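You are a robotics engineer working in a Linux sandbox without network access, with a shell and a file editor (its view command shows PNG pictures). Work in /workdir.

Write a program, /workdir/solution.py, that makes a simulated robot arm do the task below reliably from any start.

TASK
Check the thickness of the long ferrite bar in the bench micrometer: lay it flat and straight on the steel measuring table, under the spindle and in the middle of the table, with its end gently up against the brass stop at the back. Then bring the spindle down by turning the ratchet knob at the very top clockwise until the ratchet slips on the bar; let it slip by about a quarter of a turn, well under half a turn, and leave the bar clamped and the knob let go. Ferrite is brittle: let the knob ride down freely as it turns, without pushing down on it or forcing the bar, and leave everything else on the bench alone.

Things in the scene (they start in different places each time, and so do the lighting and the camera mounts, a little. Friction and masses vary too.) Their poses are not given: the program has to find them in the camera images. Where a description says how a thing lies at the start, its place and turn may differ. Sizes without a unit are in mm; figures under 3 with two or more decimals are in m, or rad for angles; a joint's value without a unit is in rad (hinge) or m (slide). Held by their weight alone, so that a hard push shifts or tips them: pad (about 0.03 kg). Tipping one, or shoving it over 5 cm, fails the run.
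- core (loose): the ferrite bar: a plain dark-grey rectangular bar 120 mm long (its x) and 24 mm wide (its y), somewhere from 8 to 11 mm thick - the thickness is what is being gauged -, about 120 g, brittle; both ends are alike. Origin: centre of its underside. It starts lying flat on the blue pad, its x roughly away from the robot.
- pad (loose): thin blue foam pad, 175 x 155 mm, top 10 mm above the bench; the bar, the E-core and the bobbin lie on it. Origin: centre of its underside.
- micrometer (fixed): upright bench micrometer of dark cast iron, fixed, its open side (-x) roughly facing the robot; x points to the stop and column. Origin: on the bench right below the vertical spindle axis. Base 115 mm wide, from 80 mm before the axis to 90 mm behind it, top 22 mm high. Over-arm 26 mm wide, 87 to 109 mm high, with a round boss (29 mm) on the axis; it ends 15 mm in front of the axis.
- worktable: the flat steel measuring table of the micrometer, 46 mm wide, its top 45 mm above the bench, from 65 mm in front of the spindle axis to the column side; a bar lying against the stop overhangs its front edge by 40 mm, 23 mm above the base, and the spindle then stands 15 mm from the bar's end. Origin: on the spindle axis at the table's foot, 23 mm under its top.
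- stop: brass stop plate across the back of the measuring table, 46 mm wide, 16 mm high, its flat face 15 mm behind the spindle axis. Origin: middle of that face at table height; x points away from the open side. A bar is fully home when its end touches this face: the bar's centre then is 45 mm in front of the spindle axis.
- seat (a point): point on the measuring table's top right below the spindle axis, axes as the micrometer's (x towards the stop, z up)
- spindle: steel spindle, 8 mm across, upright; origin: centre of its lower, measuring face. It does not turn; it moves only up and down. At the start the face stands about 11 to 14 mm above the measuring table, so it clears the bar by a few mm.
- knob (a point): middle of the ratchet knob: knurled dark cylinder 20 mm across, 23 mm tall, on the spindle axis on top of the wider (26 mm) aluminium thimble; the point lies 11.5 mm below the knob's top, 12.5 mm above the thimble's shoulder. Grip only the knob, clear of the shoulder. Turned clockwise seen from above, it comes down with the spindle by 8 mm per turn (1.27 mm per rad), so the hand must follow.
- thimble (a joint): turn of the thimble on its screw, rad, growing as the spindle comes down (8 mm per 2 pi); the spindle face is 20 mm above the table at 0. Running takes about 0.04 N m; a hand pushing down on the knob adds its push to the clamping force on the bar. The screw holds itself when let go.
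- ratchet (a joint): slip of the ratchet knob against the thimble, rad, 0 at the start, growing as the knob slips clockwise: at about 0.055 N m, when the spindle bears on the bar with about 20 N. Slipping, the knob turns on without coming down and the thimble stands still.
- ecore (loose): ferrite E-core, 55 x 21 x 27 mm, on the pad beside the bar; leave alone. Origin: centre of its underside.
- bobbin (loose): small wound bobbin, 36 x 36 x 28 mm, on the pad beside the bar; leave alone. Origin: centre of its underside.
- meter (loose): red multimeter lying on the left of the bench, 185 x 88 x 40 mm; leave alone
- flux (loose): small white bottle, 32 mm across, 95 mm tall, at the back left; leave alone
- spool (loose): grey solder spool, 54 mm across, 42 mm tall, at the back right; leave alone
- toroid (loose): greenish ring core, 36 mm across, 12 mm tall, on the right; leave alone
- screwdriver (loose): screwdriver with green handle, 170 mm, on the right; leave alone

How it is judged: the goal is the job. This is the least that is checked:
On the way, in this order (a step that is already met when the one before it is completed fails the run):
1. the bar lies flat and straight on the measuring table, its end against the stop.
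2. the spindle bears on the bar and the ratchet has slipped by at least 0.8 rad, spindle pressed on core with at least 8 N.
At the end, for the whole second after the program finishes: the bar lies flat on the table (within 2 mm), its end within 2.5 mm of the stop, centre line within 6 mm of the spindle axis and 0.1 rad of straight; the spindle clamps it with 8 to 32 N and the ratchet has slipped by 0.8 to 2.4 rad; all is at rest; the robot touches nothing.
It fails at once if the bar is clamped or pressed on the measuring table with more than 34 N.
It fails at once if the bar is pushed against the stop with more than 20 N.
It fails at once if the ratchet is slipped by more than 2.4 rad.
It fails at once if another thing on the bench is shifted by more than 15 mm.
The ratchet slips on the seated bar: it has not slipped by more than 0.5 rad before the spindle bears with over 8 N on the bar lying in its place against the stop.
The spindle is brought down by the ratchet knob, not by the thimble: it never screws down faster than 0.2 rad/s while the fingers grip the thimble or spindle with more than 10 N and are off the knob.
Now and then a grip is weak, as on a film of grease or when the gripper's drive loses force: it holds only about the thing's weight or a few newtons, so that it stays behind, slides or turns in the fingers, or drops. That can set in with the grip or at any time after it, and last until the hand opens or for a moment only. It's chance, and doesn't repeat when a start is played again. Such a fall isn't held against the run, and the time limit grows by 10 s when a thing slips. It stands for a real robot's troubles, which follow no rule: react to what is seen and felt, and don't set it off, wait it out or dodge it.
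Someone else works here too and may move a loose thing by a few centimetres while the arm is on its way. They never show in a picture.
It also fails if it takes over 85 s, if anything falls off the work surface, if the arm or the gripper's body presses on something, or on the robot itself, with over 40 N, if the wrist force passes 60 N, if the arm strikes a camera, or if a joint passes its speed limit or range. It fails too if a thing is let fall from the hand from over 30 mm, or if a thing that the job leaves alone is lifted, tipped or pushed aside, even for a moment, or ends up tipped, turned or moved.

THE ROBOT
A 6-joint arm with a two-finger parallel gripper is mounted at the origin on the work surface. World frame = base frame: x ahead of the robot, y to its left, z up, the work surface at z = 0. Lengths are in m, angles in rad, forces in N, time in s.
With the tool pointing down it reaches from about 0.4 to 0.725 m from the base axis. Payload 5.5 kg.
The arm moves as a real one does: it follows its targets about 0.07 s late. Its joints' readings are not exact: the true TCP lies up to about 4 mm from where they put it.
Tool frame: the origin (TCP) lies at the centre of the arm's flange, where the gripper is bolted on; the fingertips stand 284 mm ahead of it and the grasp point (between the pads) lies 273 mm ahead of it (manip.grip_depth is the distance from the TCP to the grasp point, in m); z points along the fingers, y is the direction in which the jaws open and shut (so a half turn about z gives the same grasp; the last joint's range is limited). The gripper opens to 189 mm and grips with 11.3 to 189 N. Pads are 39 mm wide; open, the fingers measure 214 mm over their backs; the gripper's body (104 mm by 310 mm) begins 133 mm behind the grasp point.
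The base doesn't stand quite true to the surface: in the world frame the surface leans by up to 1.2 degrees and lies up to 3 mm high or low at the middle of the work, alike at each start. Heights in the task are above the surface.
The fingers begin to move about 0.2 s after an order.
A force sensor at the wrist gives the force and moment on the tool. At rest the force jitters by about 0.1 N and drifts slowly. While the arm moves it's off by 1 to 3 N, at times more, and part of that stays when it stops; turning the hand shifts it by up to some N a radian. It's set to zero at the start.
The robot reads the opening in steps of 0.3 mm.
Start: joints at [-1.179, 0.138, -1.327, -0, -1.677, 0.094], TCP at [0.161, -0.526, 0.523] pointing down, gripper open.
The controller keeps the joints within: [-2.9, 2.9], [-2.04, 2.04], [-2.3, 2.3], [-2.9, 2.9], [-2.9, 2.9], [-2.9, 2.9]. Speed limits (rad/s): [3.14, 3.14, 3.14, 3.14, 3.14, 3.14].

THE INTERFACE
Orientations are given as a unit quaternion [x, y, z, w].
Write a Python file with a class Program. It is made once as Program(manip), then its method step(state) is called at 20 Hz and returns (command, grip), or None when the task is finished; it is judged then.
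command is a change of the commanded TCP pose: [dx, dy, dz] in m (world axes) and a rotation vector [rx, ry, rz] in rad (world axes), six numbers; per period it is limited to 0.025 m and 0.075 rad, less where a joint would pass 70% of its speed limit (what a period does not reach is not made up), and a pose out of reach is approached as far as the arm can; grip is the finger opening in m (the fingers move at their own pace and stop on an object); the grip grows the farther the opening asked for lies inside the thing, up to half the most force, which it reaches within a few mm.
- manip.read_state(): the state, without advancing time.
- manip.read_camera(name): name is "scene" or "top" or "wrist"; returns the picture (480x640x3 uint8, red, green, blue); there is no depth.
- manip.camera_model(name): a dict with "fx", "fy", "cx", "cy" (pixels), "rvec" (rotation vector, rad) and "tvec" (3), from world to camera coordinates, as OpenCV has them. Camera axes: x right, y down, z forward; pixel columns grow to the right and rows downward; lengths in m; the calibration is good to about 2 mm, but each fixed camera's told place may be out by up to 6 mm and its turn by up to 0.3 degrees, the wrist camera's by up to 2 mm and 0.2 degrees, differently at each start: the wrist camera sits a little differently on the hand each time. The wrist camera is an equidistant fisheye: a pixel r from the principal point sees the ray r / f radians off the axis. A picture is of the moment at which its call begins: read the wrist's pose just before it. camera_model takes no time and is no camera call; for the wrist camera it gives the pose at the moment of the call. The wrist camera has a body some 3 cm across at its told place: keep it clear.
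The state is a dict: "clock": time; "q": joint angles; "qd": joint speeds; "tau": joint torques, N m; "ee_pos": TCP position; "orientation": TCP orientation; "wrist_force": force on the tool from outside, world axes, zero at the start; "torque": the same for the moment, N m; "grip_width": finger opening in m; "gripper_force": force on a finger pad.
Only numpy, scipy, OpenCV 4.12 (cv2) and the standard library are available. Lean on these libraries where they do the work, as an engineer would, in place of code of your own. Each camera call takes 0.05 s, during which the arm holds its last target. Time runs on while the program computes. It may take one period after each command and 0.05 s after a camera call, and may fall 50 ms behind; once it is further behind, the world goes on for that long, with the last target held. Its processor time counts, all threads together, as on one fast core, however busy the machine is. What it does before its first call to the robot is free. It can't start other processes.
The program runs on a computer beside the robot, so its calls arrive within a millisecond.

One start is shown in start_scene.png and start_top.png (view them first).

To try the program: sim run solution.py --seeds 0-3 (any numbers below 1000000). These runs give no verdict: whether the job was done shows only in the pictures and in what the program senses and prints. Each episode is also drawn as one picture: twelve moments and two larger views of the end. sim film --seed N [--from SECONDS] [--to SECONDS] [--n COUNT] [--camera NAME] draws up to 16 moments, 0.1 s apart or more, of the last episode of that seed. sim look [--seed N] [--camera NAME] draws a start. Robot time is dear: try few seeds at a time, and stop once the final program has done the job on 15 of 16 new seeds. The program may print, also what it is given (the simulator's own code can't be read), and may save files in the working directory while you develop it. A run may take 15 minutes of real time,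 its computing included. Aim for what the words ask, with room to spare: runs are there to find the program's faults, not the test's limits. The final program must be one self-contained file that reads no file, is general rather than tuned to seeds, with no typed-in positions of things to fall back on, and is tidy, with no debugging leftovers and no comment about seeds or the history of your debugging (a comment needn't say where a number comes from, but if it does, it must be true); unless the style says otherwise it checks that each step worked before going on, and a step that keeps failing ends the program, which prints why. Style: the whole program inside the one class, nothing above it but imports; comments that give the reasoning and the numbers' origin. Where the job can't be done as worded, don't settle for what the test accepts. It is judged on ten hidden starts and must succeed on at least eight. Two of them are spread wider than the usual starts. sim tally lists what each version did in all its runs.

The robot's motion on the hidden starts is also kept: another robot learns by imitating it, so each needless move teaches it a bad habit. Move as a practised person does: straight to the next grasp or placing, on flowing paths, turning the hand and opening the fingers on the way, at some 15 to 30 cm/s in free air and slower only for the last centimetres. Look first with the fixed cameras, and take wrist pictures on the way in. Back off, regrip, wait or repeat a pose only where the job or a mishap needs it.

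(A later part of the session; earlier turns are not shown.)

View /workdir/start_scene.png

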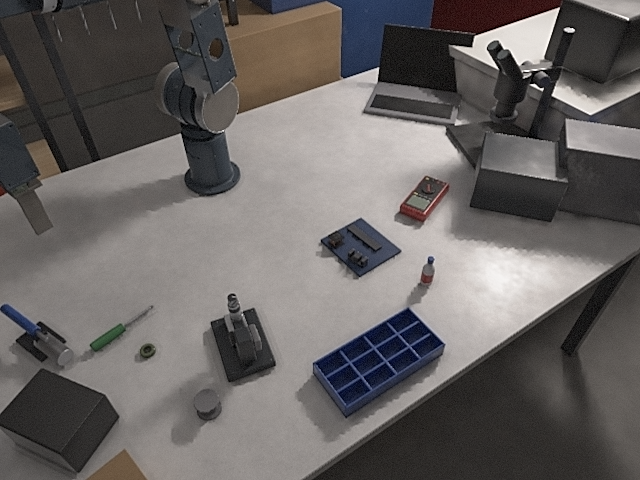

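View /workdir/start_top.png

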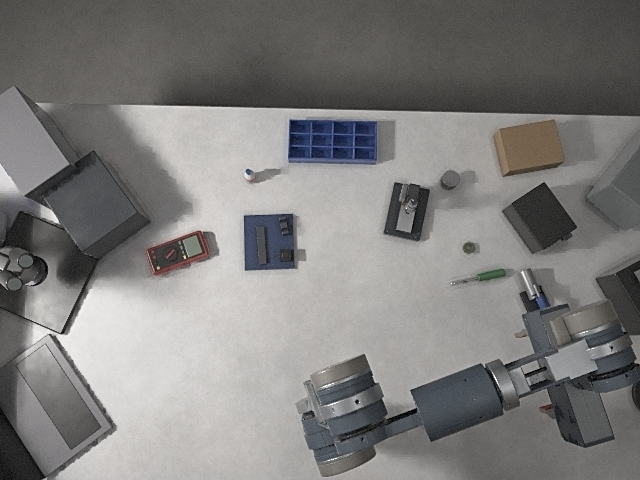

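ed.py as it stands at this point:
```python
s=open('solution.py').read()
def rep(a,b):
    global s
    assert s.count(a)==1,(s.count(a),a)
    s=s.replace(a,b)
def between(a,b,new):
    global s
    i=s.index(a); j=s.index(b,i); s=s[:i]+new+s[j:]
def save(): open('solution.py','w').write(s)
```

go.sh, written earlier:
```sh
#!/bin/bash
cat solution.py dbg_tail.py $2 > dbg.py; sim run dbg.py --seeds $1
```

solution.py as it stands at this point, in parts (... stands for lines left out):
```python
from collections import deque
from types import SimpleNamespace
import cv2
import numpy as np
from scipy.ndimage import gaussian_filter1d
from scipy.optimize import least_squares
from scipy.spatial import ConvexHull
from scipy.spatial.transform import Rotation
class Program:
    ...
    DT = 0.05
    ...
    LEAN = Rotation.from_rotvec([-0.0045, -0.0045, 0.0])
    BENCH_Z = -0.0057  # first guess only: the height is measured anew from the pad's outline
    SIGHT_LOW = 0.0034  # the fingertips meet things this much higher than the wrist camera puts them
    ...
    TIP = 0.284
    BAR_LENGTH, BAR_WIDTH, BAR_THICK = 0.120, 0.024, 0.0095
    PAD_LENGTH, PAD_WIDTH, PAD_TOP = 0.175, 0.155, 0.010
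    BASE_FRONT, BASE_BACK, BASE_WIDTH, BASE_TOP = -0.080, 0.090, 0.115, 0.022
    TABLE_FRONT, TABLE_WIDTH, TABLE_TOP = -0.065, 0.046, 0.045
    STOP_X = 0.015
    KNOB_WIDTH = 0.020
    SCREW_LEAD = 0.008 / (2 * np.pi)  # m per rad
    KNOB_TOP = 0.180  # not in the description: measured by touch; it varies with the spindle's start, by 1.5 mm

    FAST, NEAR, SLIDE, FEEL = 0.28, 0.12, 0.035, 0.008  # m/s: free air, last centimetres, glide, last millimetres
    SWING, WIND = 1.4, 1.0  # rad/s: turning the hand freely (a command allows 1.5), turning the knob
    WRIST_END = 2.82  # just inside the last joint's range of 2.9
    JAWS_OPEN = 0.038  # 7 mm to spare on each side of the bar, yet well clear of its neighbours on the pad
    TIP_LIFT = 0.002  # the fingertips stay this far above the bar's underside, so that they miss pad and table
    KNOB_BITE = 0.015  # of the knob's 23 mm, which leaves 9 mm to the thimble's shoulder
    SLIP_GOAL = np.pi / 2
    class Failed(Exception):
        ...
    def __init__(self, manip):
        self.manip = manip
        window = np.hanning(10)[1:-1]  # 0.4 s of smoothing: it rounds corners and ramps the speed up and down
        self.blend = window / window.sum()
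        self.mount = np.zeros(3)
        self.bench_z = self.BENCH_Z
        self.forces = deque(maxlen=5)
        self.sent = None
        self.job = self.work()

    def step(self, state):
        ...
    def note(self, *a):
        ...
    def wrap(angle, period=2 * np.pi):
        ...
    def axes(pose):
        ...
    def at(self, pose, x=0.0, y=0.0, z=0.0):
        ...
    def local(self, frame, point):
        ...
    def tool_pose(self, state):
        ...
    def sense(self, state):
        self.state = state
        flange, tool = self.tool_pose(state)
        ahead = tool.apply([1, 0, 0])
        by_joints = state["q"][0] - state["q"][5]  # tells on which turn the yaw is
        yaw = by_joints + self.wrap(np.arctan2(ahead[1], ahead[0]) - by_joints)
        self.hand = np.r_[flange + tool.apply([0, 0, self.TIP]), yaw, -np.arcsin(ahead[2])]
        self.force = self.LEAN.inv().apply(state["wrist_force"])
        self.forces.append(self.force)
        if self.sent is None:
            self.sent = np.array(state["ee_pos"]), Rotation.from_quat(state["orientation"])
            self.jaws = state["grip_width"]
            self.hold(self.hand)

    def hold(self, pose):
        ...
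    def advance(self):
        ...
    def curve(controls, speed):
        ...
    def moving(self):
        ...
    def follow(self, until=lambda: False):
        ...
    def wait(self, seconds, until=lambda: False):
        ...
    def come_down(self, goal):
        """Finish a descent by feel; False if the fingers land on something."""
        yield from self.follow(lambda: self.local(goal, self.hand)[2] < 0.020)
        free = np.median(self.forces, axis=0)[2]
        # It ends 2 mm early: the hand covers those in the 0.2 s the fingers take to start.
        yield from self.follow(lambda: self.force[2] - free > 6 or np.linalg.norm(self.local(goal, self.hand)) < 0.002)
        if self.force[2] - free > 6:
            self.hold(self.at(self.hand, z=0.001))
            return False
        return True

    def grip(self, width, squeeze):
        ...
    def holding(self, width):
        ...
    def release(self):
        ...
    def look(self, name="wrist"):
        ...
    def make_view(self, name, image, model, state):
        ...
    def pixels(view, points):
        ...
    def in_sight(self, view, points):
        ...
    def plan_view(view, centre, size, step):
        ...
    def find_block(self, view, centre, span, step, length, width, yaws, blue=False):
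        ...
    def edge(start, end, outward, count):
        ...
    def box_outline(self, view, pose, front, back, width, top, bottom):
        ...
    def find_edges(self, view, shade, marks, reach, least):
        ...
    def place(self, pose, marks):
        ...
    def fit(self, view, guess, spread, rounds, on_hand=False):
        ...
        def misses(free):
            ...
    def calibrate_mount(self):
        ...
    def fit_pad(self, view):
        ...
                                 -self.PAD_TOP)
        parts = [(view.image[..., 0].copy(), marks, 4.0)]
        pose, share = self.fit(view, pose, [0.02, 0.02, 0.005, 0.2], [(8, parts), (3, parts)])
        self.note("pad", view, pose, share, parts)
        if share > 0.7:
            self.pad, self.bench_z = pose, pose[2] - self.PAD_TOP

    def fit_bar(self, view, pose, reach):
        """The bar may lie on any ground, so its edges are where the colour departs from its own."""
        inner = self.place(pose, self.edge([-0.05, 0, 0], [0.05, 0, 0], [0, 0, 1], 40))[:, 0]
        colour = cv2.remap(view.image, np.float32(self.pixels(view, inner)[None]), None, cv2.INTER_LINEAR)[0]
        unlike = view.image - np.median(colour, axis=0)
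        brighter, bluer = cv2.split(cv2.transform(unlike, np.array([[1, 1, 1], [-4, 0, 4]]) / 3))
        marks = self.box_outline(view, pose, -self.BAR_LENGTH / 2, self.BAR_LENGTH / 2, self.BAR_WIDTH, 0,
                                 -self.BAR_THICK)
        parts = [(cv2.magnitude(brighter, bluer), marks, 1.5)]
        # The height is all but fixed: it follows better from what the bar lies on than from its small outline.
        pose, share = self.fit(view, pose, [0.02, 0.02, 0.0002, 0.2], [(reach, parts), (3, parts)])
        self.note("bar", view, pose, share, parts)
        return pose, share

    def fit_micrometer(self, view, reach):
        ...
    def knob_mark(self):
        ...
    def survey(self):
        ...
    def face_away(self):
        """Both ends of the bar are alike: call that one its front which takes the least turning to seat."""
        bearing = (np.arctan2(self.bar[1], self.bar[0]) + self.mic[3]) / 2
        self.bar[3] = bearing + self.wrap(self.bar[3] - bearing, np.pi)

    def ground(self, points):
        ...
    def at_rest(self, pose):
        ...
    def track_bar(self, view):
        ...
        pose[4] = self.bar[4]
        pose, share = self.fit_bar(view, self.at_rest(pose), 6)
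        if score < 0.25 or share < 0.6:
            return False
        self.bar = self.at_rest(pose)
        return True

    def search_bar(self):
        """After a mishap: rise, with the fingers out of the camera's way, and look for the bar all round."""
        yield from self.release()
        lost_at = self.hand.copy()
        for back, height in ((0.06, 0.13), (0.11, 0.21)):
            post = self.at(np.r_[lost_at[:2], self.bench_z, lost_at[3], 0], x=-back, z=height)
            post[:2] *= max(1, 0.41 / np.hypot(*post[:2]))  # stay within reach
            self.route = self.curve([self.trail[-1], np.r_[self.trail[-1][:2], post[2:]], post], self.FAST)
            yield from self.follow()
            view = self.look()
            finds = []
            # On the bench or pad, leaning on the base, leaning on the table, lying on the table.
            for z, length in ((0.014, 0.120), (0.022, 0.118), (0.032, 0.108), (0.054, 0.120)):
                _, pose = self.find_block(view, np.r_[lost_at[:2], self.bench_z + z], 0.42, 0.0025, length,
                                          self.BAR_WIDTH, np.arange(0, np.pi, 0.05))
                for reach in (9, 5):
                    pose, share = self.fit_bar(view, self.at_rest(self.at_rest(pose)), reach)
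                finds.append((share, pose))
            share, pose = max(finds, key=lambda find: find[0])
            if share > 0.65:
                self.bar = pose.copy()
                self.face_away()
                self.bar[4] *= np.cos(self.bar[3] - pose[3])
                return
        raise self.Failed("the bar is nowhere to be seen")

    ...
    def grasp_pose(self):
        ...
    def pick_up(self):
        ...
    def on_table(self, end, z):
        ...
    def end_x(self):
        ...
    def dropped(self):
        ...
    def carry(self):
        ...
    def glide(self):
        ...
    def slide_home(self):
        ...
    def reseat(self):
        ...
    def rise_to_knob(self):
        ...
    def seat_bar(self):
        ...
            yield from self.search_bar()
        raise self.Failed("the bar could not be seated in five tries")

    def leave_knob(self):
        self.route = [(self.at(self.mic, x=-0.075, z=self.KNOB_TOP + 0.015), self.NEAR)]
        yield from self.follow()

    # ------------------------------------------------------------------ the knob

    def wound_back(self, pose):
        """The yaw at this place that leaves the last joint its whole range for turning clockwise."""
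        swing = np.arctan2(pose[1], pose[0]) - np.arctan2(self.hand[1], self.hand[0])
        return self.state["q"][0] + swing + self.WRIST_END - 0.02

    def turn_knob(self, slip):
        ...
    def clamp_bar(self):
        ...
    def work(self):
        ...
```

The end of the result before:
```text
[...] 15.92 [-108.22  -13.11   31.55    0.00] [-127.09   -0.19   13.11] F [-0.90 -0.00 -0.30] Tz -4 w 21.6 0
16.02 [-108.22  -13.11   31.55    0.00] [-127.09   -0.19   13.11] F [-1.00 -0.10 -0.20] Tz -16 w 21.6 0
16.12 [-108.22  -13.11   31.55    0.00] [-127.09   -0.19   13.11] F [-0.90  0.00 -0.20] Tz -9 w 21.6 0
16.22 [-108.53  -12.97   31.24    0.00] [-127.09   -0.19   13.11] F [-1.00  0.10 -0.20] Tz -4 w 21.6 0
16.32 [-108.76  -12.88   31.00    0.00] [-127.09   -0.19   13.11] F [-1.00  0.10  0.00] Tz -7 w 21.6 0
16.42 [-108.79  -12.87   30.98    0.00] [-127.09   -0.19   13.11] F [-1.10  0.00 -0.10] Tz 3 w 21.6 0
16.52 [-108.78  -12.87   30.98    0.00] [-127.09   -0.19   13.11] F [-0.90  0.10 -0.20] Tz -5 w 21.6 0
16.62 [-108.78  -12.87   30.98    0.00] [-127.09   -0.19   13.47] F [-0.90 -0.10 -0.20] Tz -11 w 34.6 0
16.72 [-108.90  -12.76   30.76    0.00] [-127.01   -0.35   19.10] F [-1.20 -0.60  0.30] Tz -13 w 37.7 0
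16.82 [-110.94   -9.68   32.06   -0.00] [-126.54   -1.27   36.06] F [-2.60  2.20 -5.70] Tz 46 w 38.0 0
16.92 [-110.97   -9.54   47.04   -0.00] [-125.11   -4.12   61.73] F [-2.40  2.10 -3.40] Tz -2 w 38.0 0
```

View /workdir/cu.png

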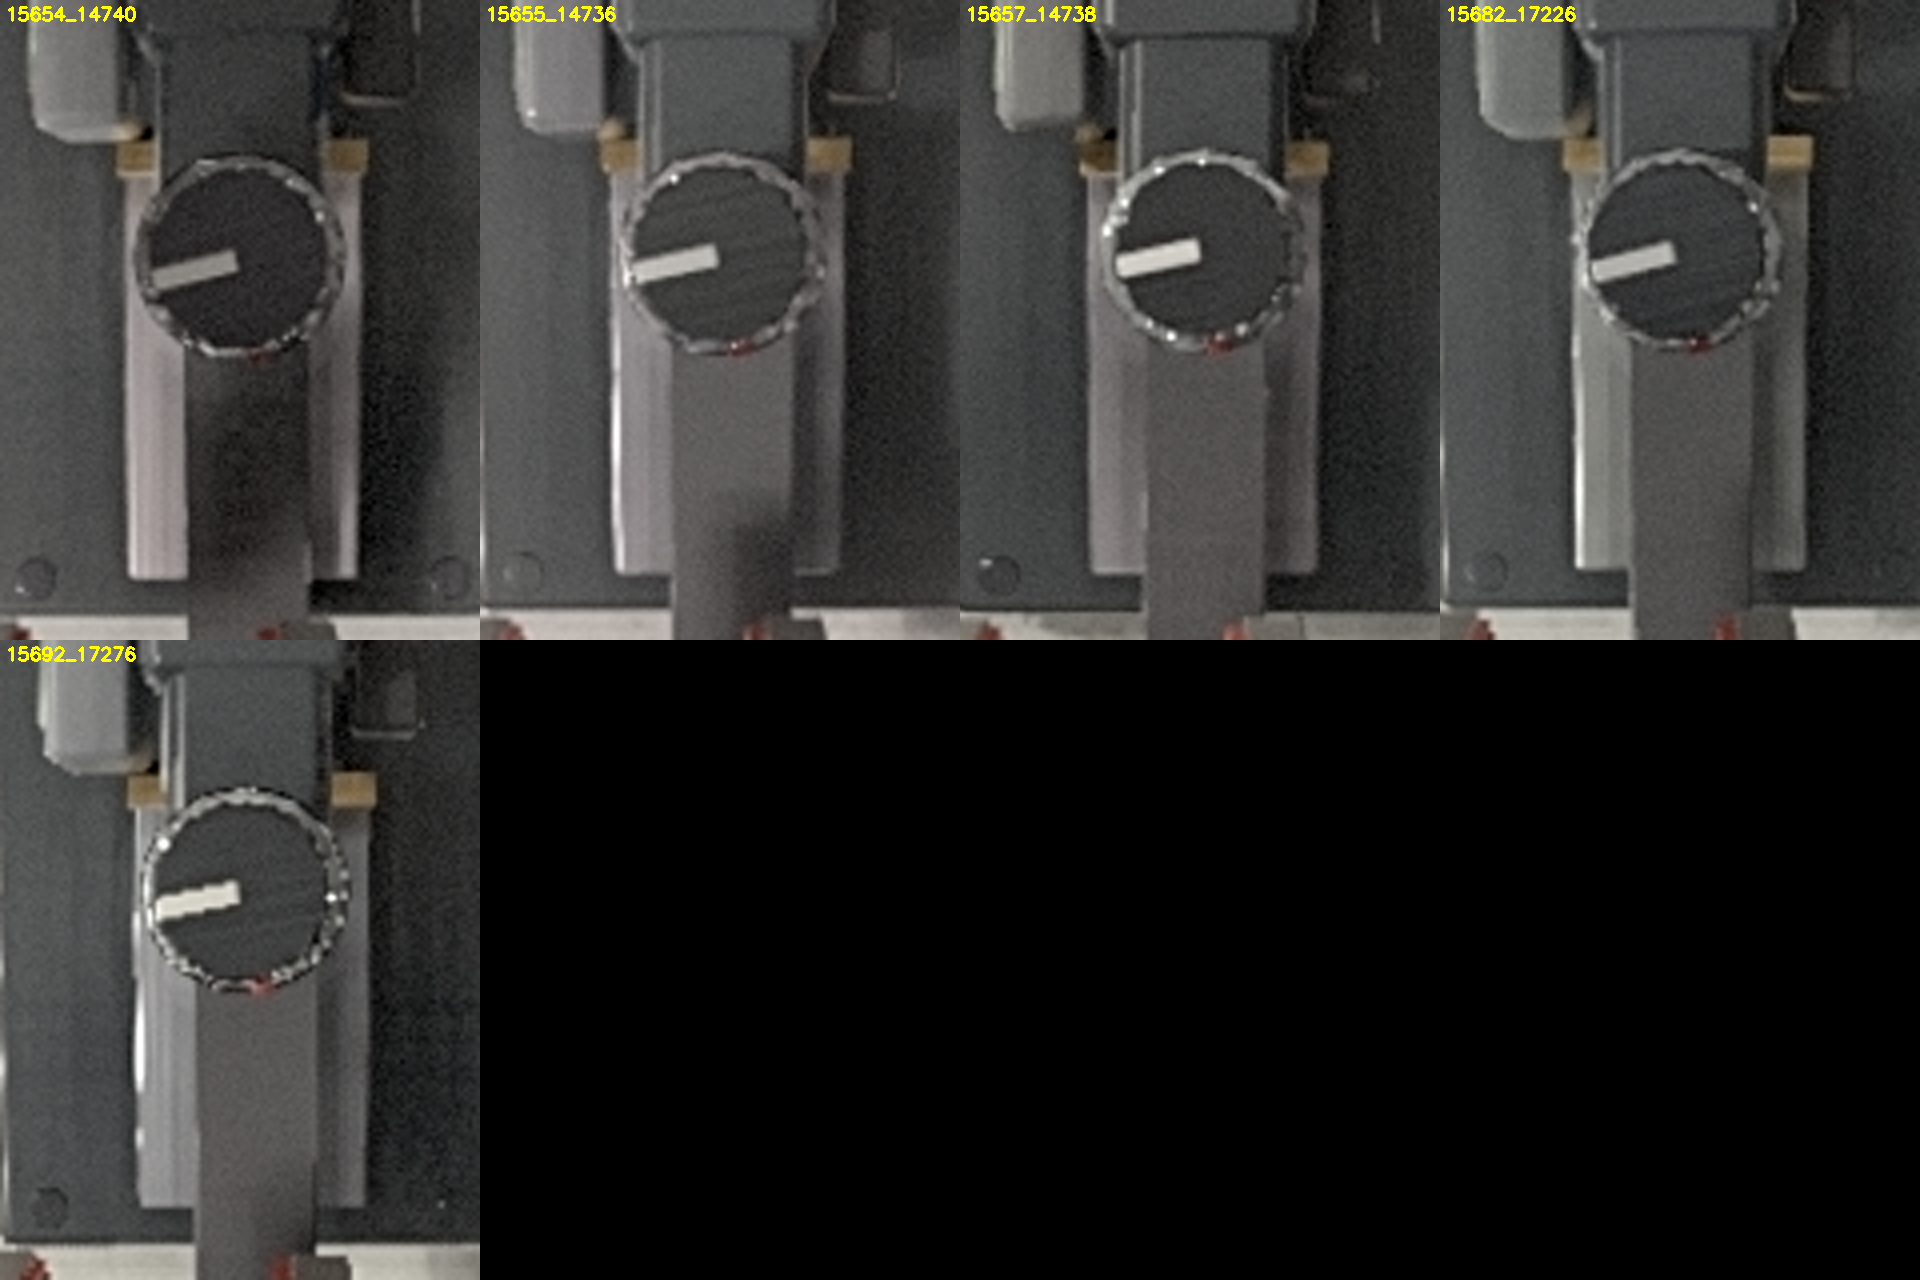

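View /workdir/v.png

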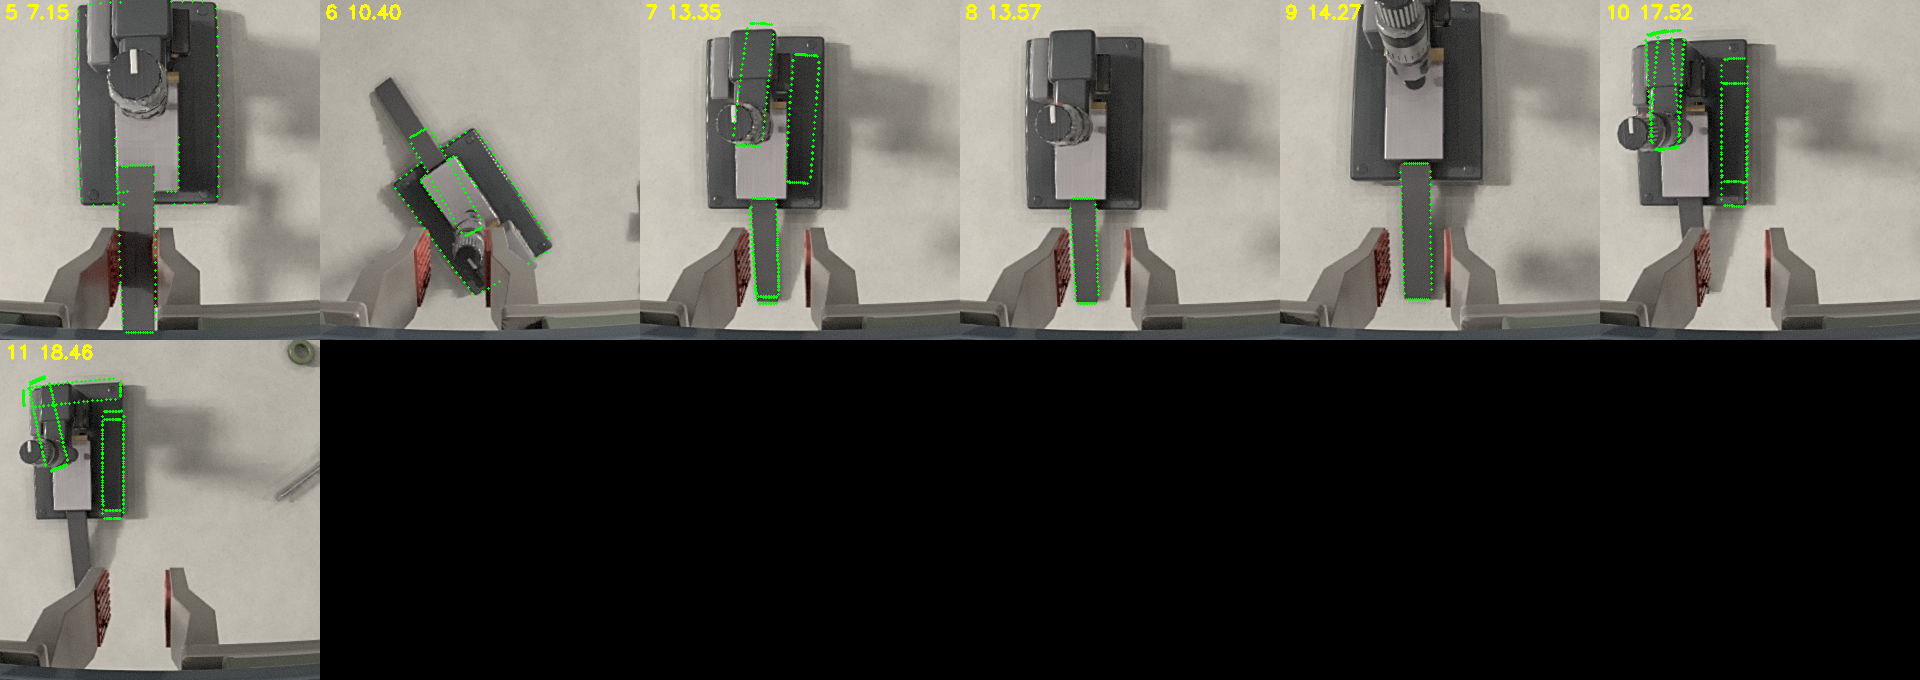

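```bash
cd /workdir; python3 - <<'E'
from ed import *
import ed
rep("FAST, NEAR, SLIDE, FEEL = 0.28, 0.12, 0.035, 0.008","FAST, NEAR, SLIDE, FEEL = 0.28, 0.12, 0.032, 0.005")
rep("self.forces = deque(maxlen=5)","self.forces = deque(maxlen=9)")
rep('''        self.forces.append(self.force)
''','''        self.forces.append(self.force)
        # The sensor's error wanders by some N but contact comes at once, so compare with the last half second.
        self.usual = np.median(self.forces, axis=0)
        self.jolt = self.force - self.usual
''')
rep("        free = np.median(self.forces, axis=0)[2]\n","        free = self.usual[2]\n")
rep('''    def fit_bar(self, view, pose, reach):
        """The bar may lie on any ground, so its edges are where the colour departs from its own."""
        inner = self.place(pose, self.edge([-0.05, 0, 0], [0.05, 0, 0], [0, 0, 1], 40))[:, 0]''','''    def fit_bar(self, view, pose, reach, shown=0.07):
        """Refine a pose of the bar by its outline up to x = shown; returns it and the share of marks met.

        The bar may lie on any ground, so its edges are taken to be where the colour departs from its own.
        """
        inner = self.place(pose, self.edge([-0.05, 0, 0], [shown - 0.02, 0, 0], [0, 0, 1], 40))[:, 0]''')
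rep("parts = [(cv2.magnitude(brighter, bluer), marks, 1.5)]","parts = [(cv2.magnitude(brighter, bluer), marks[marks[:, 0, 0] < shown], 1.5)]")
between("    def search_bar","    # ------------------------------------------------------------------ the knob",'''    def home(self):
        return self.at(self.mic, x=self.STOP_X - self.BAR_LENGTH / 2, z=self.TABLE_TOP + self.BAR_THICK)

    def find_on_table(self, view):
        """Look for the bar on the table, by its near half, as the over-arm hides the rest; True if it is there."""
        for back in (0, 0.007, 0.014):  # any farther from the stop than 20 mm, and it would have toppled off
            pose, share = self.fit_bar(view, self.at(self.home(), x=-back), 7, shown=0.0)
            if share > 0.72:
                self.bar = pose
                return True
        return False

    def search_bar(self, lost_at):
        """After a mishap: rise above everything, spread the fingers out of the camera's way, and look all round."""
        yield from self.release()
        for back in (0.06, 0.13):
            post = self.at(np.r_[lost_at[:2], self.bench_z + self.KNOB_TOP + 0.025, lost_at[3], 0], x=-back)
            post[:2] *= max(1, 0.33 / np.hypot(*post[:2]))  # this high, the arm folds in that far
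            self.route = [(np.r_[self.trail[-1][:2], post[2], self.trail[-1][3:]], self.FAST), (post, self.FAST)]
            yield from self.follow(lambda: self.hand[2] > post[2] - 0.025)
            self.jaws = 0.14
            yield from self.follow()
            view = self.look()
            if self.find_on_table(view):
                return
            finds = []
            # Height and apparent length: on the bench or pad, leaning on the base, leaning on the table.
            for z, length in ((0.014, 0.120), (0.022, 0.118), (0.032, 0.108)):
                _, pose = self.find_block(view, np.r_[lost_at[:2], self.bench_z + z], 0.42, 0.0025, length,
                                          self.BAR_WIDTH, np.arange(0, np.pi, 0.05))
                for reach in (9, 5):
                    pose, share = self.fit_bar(view, self.at_rest(self.at_rest(pose)), reach)
                finds.append((share, pose))
            share, self.bar = max(finds, key=lambda find: find[0])
            if share > 0.72:
                self.face_away()
                return
        raise self.Failed("the bar is nowhere to be seen")

    # ------------------------------------------------------------------ the bar

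    def grasp_pose(self):
        """Upright at the bar's middle, where its weight does not try to turn it in the fingers.

        Down here the gripper's body (104 by 310 mm) is lower than the knob, so if that stands within 25 mm of it,
        the grasp moves toward the bar's near end.
        """
        x, y, _ = self.local(np.r_[self.bar[:4], 0], self.mic)
        back = np.clip(0.077 - x, 0, 0.038) if abs(y) < 0.180 and x > 0 else 0.0
        return np.r_[self.at(self.bar, x=-back, z=self.TIP_LIFT - self.BAR_THICK)[:4], 0]

    def pick_up(self):
        """Come down on the bar, correcting by wrist pictures on the way, and grip it; True if it is held."""
        self.jaws = self.JAWS_OPEN
        start, grasp = self.trail[-1], self.grasp_pose()
        above = np.r_[grasp[:2], max(start[2], grasp[2] + 0.07), grasp[3:]]
        controls = [start, above, self.at(grasp, x=-0.01, z=0.07)]
        if np.linalg.norm(start[:2] - grasp[:2]) > 0.25:
            # From afar: bow outward to stay within reach, stay above the knob, and arrive from a little
            # behind, so that the fingers do not hide the bar.
            above = self.at(grasp, x=-0.05, z=0.30)
            bow = (start + above) / 2
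            bow[:2] *= np.sqrt(np.hypot(*start[:2]) * np.hypot(*above[:2])) / np.hypot(*bow[:2])
            controls[1:2] = [bow, above]
        self.route = self.curve(controls, self.FAST)
        yield from self.follow(lambda: 0.06 < self.hand[2] - grasp[2] < 0.17)
        view = self.look()
        yield
        self.fit_pad(view)
        yield
        self.track_bar(view)

        # The last look is from close by. If it finds the bar moved, go over it and look again.
        for _ in range(4):
            grasp = self.grasp_pose()
            self.route = [(self.at(grasp, x=-0.005, z=0.06), 0.2), (self.at(grasp, z=0.035), self.NEAR)]
            yield from self.follow(lambda: np.linalg.norm(self.local(grasp, self.hand)) < 0.065)
            if not self.track_bar(self.look()):
                return False
            if np.linalg.norm(self.grasp_pose()[:2] - grasp[:2]) < 0.005 and abs(self.bar[3] - grasp[3]) < 0.08:
                break
        else:
            return False
        grasp = self.grasp_pose()
        self.nose = self.BAR_LENGTH / 2 - self.local(self.bar, grasp)[0]  # from the fingers to the front end
        self.route = [(self.at(grasp, z=0.025), self.NEAR), (self.at(grasp, z=0.010), 0.08), (grasp, 0.04)]
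        return (yield from self.come_down(grasp)) and (yield from self.grip(self.BAR_WIDTH, 0.002))  # some 35 N

    def on_table(self, end, z):
        """The hand's pose that puts the bar's front end at this x of the micrometer, this high above the table."""
        return self.at(self.mic, x=end - self.nose, z=self.TABLE_TOP + self.TIP_LIFT + z)

    def over_table(self):
        """The reverse of on_table: the x of the held bar's front end, and its height above the table."""
        x, _, z = self.local(self.on_table(0, 0), self.hand)
        return x, z

    def dropped(self):
        return not self.holding(self.BAR_WIDTH)

    def way_round(self, place, gate):
        """Control poses from just above a place on the bench to a gate in front of the table.

        At 85 mm the bar clears the things on the pad and the gripper's body clears the knob; the way swings out
        in front of the micrometer so that the bar's end passes clear of the over-arm.
        """
        aside = self.local(gate, place)[1]
        crest = np.r_[place[:2], self.bench_z + 0.085, place[3:]]
        swing = self.at(gate, x=-min(0.025, abs(aside) / 4), y=0.35 * aside, z=0.006)
        return [self.at(place, z=0.03), crest, swing, gate]

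    def carry(self):
        """Bring the bar to the table's front edge, measuring the micrometer on the way; True if it is still held."""
        gate = self.on_table(self.TABLE_FRONT, 0.013)
        way = self.way_round(self.aim, gate)
        self.route = [(way[0], 0.15)] + self.curve(way, self.FAST)
        yield from self.follow(lambda: self.dropped() or (
            np.linalg.norm(self.hand[:2] - gate[:2]) < 0.075 and self.hand[2] > gate[2] - 0.003))
        if self.dropped():
            return False
        self.fit_micrometer(self.look(), 20)
        gate = self.on_table(self.TABLE_FRONT, 0.013)
        self.route = [(gate, 0.2), (self.on_table(-0.050, 0.009), 0.06)]
        yield from self.follow(lambda: self.dropped() or np.linalg.norm(self.hand[:3] - gate[:3]) < 0.014)
        for reach in (10, 20, 20):
            if self.dropped() or self.fit_micrometer(self.look(), reach):
                return not self.dropped()
            yield from self.wait(0.2)
        raise self.Failed("the wrist camera does not make out the micrometer")

    def glide(self):
        """Sink onto the table while going forward; True if the bar meets it about where it should.

        The slope of 15 degrees keeps shoulder and elbow going forward. It ends short of the spindle (radius 4 mm)
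        and 2.5 mm below the table as the camera puts it.
        """
        self.route = [(self.on_table(-0.038, 0.006), 0.06), (self.on_table(-0.006, -0.0025), self.SLIDE)]
        ahead = self.axes(self.mic)[:, 0]

        def bumped():  # higher up the arm is still braking, which disturbs the sensor more
            return self.jolt[2] > (2.5 if self.over_table()[1] < 0.004 else 5) or self.jolt @ ahead < -8

        yield from self.follow(lambda: self.dropped() or bumped())
        self.free = self.usual
        self.note("landed", np.array(self.over_table()), self.jolt)
        return self.over_table()[1] < 0.004 and not self.dropped()

    def slide_home(self):
        """Level off and slide the bar along the table until something stops it; True if that was the stop."""
        level = self.hand[2] + 0.0003
        self.trail = deque((np.r_[pose[:2], level, pose[3:]] for pose in self.trail), maxlen=len(self.blend))
        z = level - self.on_table(0, 0)[2]
        # Feel for the stop from 5 mm before it to 3 mm beyond, which leaves the fingers 7 mm off the over-arm.
        self.route = [(self.on_table(self.STOP_X - 0.005, z), self.SLIDE),
                      (self.on_table(self.STOP_X + 0.003, z), self.FEEL)]
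        ahead = self.axes(self.mic)[:, 0]
        while self.moving() and not self.dropped():
            press, push = self.force[2] - self.free[2], -self.jolt @ ahead
            self.lift += np.clip(4e-5 * (press - 2), 0, 3e-4)  # the arm presses with about 10 N per mm
            near = self.over_table()[0] > self.STOP_X - 0.005
            if push > (1.5 if near else 5 + max(press, 0) / 2):  # early on, the landing's friction is no obstacle
                self.note("stop", np.array(self.over_table()), push, press)
                return near
            yield
        return False

    def halt(self):
        self.hold(np.r_[self.hand[:2], self.aim[2:]])

    def put_back(self, place):
        """Lay a bar that sits askew in the fingers back on the pad: pressed on it lightly, it turns flat."""
        self.halt()
        up = self.at(self.aim, x=-0.004, z=max(0.012, self.bench_z + 0.06 - self.aim[2]))
        self.route = [(up, self.NEAR)] + self.curve(self.way_round(place, self.at(up, x=-0.04, z=0.01))[::-1], 0.2)
        self.route.append((place, 0.04))
        yield from self.come_down(place)
        yield from self.follow()

    def reseat(self):
        """The bar lies on the table, but not home: glide in round it and close, which straightens it."""
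        middle, askew = self.local(self.mic, self.bar), self.bar[3] - self.mic[3]
        end = middle[0] + self.BAR_LENGTH / 2
        self.nose = 0.075  # behind its middle, where the wide open fingers stay clear of the over-arm
        self.jaws = self.JAWS_OPEN + 2 * (abs(middle[1]) + abs(askew) * self.BAR_LENGTH / 2)
        behind = self.on_table(end - 0.045, 0.006)  # the elbow reverses here, still short of the table
        self.route = [(np.r_[behind[:2], self.trail[-1][2], behind[3:]], self.FAST), (self.at(behind, z=0.03), 0.2),
                      (behind, 0.08), (self.on_table(end, 0.0005), 0.06)]
        yield from self.follow()
        return (yield from self.grip(self.BAR_WIDTH, 0.002))

    def rise_to_knob(self):
        """Rise from the bar to above the knob, winding the wrist back; returns a picture from there."""
        start = self.trail[-1]
        over = self.at(self.mic, z=self.KNOB_TOP + 0.015)
        over[3] = self.wound_back(over)
        # The turn starts 70 mm in front of the spindle, where the fingers' backs swing clear of the thimble.
        clear = self.at(self.mic, x=min(-0.07, self.local(self.mic, start)[0]), z=0.11)
        high = self.at(clear, z=self.KNOB_TOP - 0.09)
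        high[3] += 0.5
        self.route = [(self.at(start, z=0.02), 0.2), (clear, 0.25), (high, 0.25), (over, self.NEAR)]
        yield from self.follow(lambda: abs(self.hand[3] - over[3]) < 0.1)
        for reach in (6, 10, 10):
            view = self.look()
            if self.fit_micrometer(view, reach):
                return view
            yield from self.wait(0.2)
        raise self.Failed("the wrist camera does not make out the micrometer from above the knob")

    def is_home(self):
        """Within about half of what the job allows sideways, and within the camera's error lengthwise."""
        gap, aside, _ = self.local(self.home(), self.bar)
        self.note("seated", gap, aside, self.bar[3] - self.mic[3])
        return abs(gap) < 0.0018 and abs(aside) < 0.003 and abs(self.bar[3] - self.mic[3]) < 0.05

    def seat_bar(self):
        """Get the bar against the stop and the hand above the knob, mending mishaps on the way."""
        place = None  # where the bar was first gripped, on the pad
        for _ in range(6):
            if self.bar[2] > self.bench_z + self.TABLE_TOP and self.bar[4] == 0:
                ready = yield from self.reseat()
            else:
                ready = yield from self.pick_up()
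                if ready and place is None:
                    place = self.grasp_pose()
                ready = ready and abs(self.bar[4]) < 0.03 and (yield from self.carry()) and (yield from self.glide())
            felt = ready and (yield from self.slide_home())

            # It may be let go once its middle is 5 mm past the table's edge.
            if ready and self.over_table()[0] > self.TABLE_FRONT + self.BAR_LENGTH / 2 + 0.005:
                self.halt()
                yield from self.release()
                seen = self.find_on_table((yield from self.rise_to_knob()))
                if self.is_home() if seen else felt:
                    return
                print("The bar does not lie home: trying again.")
                if not seen:
                    yield from self.search_bar(self.home())
                continue
            if not self.dropped():
                print("The bar sits askew in the fingers: laying it down to grip it anew.")
                yield from self.put_back(place)
                if not self.dropped():
                    self.bar = self.at(place, x=self.nose - self.BAR_LENGTH / 2, z=self.BAR_THICK - self.TIP_LIFT)
            else:
                print("The bar is not in the fingers: looking for it.")
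            self.route = []
            if self.jaws < self.BAR_WIDTH and np.linalg.norm(self.hand[:2] - self.bar[:2]) < 0.04:
                yield from self.release()  # it has stayed behind, and the next grasp's own looks will find it
            else:
                yield from self.search_bar(self.hand)
        raise self.Failed("the bar could not be seated in six tries")

''')
rep('''        self.bar[3] = bearing + self.wrap(self.bar[3] - bearing, np.pi)
''','''        yaw = bearing + self.wrap(self.bar[3] - bearing, np.pi)
        self.bar[3:] = yaw, self.bar[4] * np.cos(yaw - self.bar[3])
''')
rep("if self.bar[2] > self.bench_z + self.TABLE_TOP and self.bar[4] == 0:","if self.bar[2] > self.bench_z + self.TABLE_TOP and abs(self.bar[4]) < 0.03:")
save()
E
cat > t4.py <<'E'
import pickle,glob,time,numpy as np
from solution import Program
np.set_printoptions(precision=4,suppress=True)
for f in sorted(glob.glob('d/r*')):
    D=pickle.load(open(f,'rb')); p=Program(None); N=D['notes']
    for i,(t,g,a) in enumerate(N):
        if g=='mic' and D['pics'][a[0]][3]['ee_pos'][2]>.45:
            x=D['pics'][a[0]]; p.mount=x[4]; p.mic=a[1]; S=[]; p.note=lambda t,*a:S.append(round(a[2],2)) if t=='bar' else 0
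            r=p.find_on_table(p.make_view(*x[:4])); print(f,r,np.array(S),(p.local(p.home(),p.bar)*1e3,round(p.bar[3]-p.mic[3],3)) if r else '')
E
python3 t4.py
```

```text
d/r15517_10707.pkl True [0.91] (array([-0.0068, -0.1373,  0.0011]), np.float64(0.014))
d/r15517_10709.pkl True [0.97] (array([-0.0684, -0.4273, -0.0013]), np.float64(-0.004))
d/r15526_10711.pkl True [0.88] (array([-0.1359, -0.463 , -0.0028]), np.float64(0.007))
d/r15653_14733.pkl False [0.28 0.34 0.38] 
d/r15654_14740.pkl True [1.] (array([-0.266 , -0.2034, -0.0003]), np.float64(0.011))
d/r15655_14736.pkl True [1.] (array([-0.2473, -0.133 , -0.0021]), np.float64(0.008))
d/r15657_14738.pkl True [0.81] (array([ 0.0192, -0.2338, -0.0032]), np.float64(0.009))
d/r15682_17226.pkl True [0.88] (array([-0.1021,  0.0902, -0.0024]), np.float64(0.014))
d/r15692_17276.pkl True [0.88] (array([ 0.0344, -0.5601, -0.0046]), np.float64(0.016))
```

```bash
cd /workdir; cat > sm.sh <<'E'
grep -E "^seed .*:|peaks|landed|stop|seated|slip |Stopped|The |Trace|Error|File|INJ|d/r" out.txt | sed 's/peaks (forces.*limit)://' | awk '/^seed/{printf "\n"} {gsub(/^ +/,""); printf "%s | ", $0}'; echo
E
mv d/r* old/; sim run --help >/dev/null; ./go.sh 3,7,121,101,9,10 > out.txt 2>&1; sh sm.sh; head -3 out.txt
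```

```text

seed 3: ran (21.88 s, 0.13 s of it while the program computed) | {'wrist_N': 8.05, 'joint_speed': 0.44} | 8.48 landed [-0.0173  0.001 ] [-1.8431  0.3778  6.6708] | 10.23 stop [0.0145 0.0019] 3.3042 0.8516 | 12.93 seated 0.0001 0.0004 0.0148 | 19.38 slip 1.5704 | The bar is clamped; the ratchet slipped by about 1.57 rad. | d/r15964_23111.pkl | 
seed 7: ran (38.74 s, 0.09 s of it while the program computed) | {'wrist_N': 16.41, 'joint_speed': 0.45} | 8.59 landed [-0.0096 -0.0006] [-0.2649  0.4337  9.5465] | 9.04 stop [0.0013 0.0003] 8.1314 3.4794 | 11.89 seated -0.0182 -0.0005 -0.0074 | The bar does not lie home: trying again. | 16.64 stop [-0.0027  0.0012] 5.3249 -1.7885 | The bar sits askew in the fingers: laying it down to grip it anew. | 25.39 landed [-0.019   0.0015] [-0.1972 -0.2109  2.5774] | 27.34 stop [0.0149 0.0022] 2.5965 0.1715 | 30.19 seated 0.0 0.0003 0.0088 | 36.24 slip 1.5887 | The bar is clamped; the ratchet slipped by about 1.59 rad. | d/r15988_23113.pkl | 
seed 121: ran (20.82 s, 0.12 s of it while the program computed) | {'wrist_N': 8.1, 'joint_speed': 0.45} | 6.87 landed [-0.0119 -0.0001] [-2.3446  0.2951 10.4017] | 8.52 stop [0.0147 0.0009] 1.6716 0.3089 | 11.57 seated -0.0 0.0003 0.0094 | 18.32 slip 1.5851 | The bar is clamped; the ratchet slipped by about 1.59 rad. | d/r15973_23114.pkl | 
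seed 101: ran (23.6 s, 0.1 s of it while the program computed) | {'wrist_N': 7.95, 'joint_speed': 0.44} | 9.40 landed [-0.019   0.0015] [-2.4492  0.1651  5.4059] | 11.20 stop [0.0144 0.0023] 1.5449 0.1297 | 21.10 slip 1.5716 | The bar is clamped; the ratchet slipped by about 1.57 rad. | d/r15969_23115.pkl | 
seed 9: ran (21.28 s, 0.08 s of it while the program computed) | {'wrist_N': 8.03, 'joint_speed': 0.44} | 7.83 landed [-0.0153  0.0005] [-2.2374  0.4342  6.8987] | 9.68 stop [0.015  0.0013] 2.6998 0.186 | 12.33 seated -0.0001 0.0004 0.0324 | 18.78 slip 1.5631 | The bar is clamped; the ratchet slipped by about 1.56 rad. | d/r15999_25420.pkl | 
seed 10: ran (21.22 s, 0.12 s of it while the program computed) | {'wrist_N': 8.19, 'joint_speed': 0.46} | 7.52 landed [-0.012  -0.0002] [-2.0776  0.1876  9.9888] | 9.12 stop [0.014  0.0007] 3.0739 0.6846 | 12.42 seated -0.0004 -0.0001 0.0108 | 18.72 slip 1.6162 | The bar is clamped; the ratchet slipped by about 1.62 rad. | d/r15995_25934.pkl | 
seed 3 drawn, picture: /workdir/pics/film_26_3.png | 
seed 7 drawn, picture: /workdir/pics/film_26_7.png | 
seed 9 drawn, picture: /workdir/pics/film_26_9.png | 
seed 10 drawn, picture: /workdir/pics/film_26_10.png | 
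seed 101 drawn, picture: /workdir/pics/film_26_101.png | 
seed 121 drawn, picture: /workdir/pics/film_26_121.png | 
seed 3: ran (21.88 s, 0.13 s of it while the program computed)
  peaks (forces smoothed over 0.04 s; joint_speed as a share of its limit): {'wrist_N': 8.05, 'joint_speed': 0.44}
  printed:
```

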